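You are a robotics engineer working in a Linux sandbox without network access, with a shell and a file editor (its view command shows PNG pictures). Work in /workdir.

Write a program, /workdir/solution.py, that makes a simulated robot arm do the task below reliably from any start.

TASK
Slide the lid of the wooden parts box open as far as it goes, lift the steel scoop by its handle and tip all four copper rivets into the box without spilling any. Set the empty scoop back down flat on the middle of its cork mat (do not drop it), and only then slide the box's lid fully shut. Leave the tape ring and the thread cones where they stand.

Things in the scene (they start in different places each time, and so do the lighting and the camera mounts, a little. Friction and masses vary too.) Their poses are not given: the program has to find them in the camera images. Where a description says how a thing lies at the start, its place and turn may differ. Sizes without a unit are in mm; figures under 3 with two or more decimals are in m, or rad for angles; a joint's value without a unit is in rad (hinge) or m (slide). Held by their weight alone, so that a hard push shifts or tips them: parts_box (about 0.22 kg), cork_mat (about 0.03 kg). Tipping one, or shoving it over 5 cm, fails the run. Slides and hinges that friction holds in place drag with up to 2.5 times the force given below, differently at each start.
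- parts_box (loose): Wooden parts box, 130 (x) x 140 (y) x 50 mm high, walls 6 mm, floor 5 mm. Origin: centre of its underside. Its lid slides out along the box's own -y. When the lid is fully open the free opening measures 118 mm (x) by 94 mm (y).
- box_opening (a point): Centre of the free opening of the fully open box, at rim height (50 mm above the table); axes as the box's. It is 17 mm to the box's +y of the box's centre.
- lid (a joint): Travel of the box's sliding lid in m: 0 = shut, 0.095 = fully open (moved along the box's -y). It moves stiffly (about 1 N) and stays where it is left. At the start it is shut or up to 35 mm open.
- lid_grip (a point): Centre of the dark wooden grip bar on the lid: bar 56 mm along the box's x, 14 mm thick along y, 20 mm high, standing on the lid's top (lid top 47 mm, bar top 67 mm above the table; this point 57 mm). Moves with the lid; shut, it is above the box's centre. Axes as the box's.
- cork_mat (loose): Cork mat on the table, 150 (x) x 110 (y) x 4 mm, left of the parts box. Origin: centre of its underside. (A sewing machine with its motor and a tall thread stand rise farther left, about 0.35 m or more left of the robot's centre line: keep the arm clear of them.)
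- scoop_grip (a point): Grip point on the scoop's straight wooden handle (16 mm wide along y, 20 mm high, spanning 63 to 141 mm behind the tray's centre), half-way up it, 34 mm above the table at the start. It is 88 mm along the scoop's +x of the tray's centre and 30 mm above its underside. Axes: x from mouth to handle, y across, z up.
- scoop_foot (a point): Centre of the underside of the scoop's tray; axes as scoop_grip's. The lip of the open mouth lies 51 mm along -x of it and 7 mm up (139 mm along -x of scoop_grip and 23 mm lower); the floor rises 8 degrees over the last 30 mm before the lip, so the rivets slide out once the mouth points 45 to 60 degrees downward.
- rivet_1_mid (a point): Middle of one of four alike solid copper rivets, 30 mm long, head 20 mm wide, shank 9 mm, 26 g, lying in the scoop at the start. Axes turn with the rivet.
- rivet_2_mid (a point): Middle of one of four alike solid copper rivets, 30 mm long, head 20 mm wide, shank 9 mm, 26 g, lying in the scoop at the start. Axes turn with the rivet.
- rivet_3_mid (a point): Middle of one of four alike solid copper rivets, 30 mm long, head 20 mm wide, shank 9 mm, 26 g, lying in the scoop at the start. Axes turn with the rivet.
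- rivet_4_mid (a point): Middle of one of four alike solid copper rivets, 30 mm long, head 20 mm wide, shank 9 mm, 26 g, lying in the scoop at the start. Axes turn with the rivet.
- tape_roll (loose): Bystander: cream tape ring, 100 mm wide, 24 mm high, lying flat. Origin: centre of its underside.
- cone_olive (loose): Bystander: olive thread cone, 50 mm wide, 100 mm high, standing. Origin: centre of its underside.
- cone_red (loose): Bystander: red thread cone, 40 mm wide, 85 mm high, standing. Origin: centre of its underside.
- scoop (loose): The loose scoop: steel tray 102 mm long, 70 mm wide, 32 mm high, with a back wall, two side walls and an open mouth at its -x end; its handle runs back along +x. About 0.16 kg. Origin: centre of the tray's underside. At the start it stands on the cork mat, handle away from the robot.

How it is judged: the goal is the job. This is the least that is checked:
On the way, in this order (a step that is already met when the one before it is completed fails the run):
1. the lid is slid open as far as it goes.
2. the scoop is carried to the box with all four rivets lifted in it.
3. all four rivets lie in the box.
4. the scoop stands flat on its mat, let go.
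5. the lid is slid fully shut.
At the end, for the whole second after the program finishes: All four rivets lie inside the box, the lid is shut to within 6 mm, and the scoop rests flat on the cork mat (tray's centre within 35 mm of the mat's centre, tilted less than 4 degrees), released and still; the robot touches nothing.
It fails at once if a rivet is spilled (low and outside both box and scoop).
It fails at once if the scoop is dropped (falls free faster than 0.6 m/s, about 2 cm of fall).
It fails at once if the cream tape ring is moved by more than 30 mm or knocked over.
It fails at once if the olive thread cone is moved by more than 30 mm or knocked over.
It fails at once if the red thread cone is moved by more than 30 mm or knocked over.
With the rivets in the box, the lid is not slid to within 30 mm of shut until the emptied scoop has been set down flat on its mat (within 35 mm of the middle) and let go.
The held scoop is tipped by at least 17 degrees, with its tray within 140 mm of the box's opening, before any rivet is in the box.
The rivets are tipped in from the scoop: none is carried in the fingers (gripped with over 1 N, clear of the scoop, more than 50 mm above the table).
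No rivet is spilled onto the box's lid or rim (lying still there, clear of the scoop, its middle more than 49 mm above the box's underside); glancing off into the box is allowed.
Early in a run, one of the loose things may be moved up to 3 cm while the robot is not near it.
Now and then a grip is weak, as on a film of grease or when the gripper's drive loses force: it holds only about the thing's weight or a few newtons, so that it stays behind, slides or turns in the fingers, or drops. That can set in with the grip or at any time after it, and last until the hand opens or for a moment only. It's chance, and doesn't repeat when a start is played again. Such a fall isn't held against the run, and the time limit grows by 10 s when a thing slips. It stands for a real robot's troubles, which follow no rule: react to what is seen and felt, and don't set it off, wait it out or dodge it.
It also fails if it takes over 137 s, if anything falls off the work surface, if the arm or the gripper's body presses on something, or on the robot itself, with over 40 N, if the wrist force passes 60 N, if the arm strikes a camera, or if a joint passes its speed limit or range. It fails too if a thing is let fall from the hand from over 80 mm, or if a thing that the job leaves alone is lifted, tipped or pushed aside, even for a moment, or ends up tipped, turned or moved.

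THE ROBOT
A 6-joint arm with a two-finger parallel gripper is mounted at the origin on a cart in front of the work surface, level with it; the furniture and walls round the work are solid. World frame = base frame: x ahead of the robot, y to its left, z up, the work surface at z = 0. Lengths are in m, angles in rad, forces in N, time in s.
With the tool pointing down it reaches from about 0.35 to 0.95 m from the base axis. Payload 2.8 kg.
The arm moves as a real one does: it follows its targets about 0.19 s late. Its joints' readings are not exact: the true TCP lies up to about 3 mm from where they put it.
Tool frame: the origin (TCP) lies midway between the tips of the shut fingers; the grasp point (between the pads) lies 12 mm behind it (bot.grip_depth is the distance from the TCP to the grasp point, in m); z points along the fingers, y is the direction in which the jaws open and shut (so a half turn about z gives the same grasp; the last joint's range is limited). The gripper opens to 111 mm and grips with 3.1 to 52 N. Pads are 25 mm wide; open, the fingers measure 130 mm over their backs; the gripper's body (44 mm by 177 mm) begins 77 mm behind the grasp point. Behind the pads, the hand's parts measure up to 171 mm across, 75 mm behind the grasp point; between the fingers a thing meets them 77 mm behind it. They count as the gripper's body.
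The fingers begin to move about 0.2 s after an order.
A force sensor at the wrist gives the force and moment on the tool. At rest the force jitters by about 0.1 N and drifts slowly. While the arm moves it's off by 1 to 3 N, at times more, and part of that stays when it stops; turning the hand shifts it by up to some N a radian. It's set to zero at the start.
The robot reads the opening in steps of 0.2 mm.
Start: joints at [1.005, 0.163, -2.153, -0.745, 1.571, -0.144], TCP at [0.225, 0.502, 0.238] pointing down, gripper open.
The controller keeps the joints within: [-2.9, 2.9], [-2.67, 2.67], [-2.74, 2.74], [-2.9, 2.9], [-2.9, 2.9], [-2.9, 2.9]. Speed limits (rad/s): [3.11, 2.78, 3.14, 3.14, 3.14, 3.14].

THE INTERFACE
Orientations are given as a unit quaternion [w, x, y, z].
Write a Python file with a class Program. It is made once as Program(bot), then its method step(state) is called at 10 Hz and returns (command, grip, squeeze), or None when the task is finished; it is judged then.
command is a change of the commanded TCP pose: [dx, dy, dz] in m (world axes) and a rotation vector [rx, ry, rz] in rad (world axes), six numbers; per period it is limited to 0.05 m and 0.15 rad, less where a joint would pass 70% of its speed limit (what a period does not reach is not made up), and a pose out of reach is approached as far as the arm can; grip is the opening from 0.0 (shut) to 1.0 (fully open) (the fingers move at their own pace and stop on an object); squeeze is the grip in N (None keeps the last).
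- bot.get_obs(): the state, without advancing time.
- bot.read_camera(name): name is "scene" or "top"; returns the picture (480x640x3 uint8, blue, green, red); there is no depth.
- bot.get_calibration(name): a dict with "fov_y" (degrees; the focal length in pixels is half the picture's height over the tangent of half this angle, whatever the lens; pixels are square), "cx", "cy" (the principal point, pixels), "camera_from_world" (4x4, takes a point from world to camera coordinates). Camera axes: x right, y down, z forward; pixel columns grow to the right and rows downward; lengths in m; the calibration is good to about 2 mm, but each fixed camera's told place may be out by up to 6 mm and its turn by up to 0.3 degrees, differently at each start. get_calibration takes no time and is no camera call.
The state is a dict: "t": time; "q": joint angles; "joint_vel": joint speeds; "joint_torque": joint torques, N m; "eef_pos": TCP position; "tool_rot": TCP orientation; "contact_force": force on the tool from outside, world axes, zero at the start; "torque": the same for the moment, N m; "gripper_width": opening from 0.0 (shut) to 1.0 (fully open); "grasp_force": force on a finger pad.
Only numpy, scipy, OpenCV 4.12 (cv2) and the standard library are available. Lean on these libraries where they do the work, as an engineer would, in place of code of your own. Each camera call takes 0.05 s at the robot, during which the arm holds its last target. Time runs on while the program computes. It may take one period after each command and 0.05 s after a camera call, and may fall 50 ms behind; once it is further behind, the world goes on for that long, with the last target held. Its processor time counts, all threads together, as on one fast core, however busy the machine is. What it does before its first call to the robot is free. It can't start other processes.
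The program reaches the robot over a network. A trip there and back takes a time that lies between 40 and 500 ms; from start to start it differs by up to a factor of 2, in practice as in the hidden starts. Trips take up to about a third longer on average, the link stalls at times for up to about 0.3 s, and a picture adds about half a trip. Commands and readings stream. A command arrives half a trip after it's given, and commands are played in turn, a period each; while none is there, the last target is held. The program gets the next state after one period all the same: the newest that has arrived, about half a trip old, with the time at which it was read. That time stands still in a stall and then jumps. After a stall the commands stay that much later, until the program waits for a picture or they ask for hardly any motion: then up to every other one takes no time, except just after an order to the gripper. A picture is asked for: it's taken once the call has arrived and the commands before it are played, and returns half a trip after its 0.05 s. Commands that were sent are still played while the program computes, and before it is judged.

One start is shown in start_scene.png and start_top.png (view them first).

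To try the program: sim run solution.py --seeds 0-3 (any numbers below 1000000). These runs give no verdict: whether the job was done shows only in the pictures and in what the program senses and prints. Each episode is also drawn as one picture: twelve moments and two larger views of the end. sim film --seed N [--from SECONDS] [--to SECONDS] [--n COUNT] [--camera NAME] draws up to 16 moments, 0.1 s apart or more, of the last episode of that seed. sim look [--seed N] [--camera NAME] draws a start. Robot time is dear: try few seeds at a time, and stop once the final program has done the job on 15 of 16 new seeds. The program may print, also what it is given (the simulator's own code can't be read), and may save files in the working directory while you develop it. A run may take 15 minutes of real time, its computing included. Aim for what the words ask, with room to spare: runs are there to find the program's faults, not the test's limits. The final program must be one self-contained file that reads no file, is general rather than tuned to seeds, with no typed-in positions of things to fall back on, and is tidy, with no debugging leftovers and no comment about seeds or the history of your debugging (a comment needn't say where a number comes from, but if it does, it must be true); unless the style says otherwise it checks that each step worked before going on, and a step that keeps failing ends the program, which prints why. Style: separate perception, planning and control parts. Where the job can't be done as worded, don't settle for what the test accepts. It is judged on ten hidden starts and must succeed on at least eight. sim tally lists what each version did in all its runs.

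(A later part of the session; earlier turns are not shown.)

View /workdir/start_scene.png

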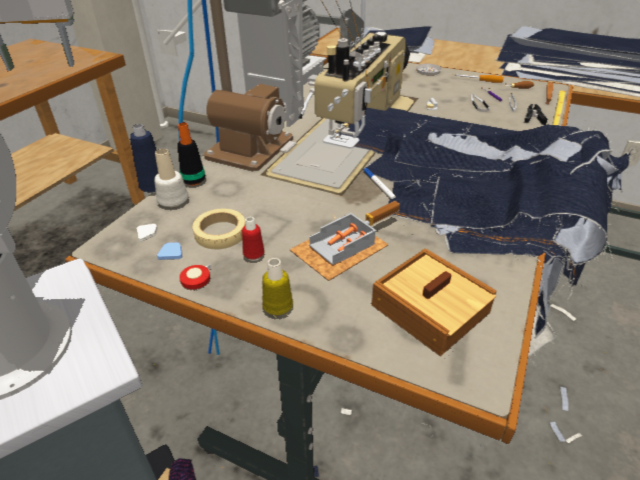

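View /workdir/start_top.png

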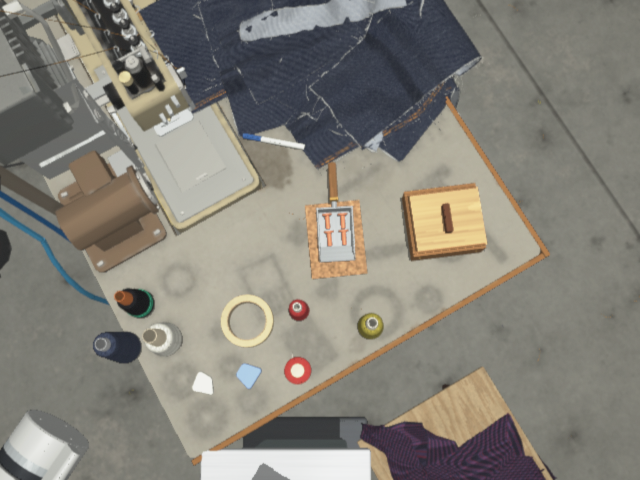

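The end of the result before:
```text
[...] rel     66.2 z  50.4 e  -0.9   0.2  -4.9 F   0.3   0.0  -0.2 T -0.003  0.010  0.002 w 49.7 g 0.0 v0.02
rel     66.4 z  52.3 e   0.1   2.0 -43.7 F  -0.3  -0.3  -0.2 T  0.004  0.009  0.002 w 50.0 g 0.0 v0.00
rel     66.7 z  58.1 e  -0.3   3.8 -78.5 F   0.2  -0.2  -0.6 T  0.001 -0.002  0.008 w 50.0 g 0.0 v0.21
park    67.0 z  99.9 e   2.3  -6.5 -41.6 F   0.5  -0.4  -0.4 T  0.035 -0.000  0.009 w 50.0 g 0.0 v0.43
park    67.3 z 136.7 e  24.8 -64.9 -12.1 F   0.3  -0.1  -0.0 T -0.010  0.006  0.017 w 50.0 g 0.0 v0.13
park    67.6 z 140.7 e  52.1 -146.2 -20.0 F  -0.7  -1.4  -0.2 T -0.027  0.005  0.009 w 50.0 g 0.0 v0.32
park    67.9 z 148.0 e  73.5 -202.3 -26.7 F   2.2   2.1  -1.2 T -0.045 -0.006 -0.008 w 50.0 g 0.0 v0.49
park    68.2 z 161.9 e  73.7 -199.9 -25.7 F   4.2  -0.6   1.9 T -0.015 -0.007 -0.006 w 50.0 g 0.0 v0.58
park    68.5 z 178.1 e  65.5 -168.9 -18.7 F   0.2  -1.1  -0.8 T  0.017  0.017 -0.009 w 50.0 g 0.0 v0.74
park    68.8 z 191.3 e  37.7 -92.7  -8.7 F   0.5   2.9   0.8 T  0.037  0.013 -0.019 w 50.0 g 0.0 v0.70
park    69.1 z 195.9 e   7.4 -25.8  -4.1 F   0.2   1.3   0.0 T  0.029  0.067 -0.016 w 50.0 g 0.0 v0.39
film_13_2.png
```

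View /workdir/pics/film_13_2.png

```bash
cd /workdir; cp data/exp.pkl data/exp1.pkl; cat > mont.py <<'E'
import pickle,numpy as np,cv2,sys
log,pics=pickle.load(open(sys.argv[1],'rb'))[:2]
ims=[]
for ph,n,im,*_ in pics:
    im=(im[90:410,160:600] if n=='top' else im[70:390,170:610]).copy();cv2.putText(im,ph,(5,20),0,.7,(0,255,255),2);ims.append(im)
while len(ims)%4:ims.append(ims[0]*0)
cv2.imwrite('m.png',np.vstack([np.hstack(ims[i:i+4]) for i in range(0,len(ims),4)]))
E
python3 mont.py data/exp1.pkl
```

View /workdir/m.png

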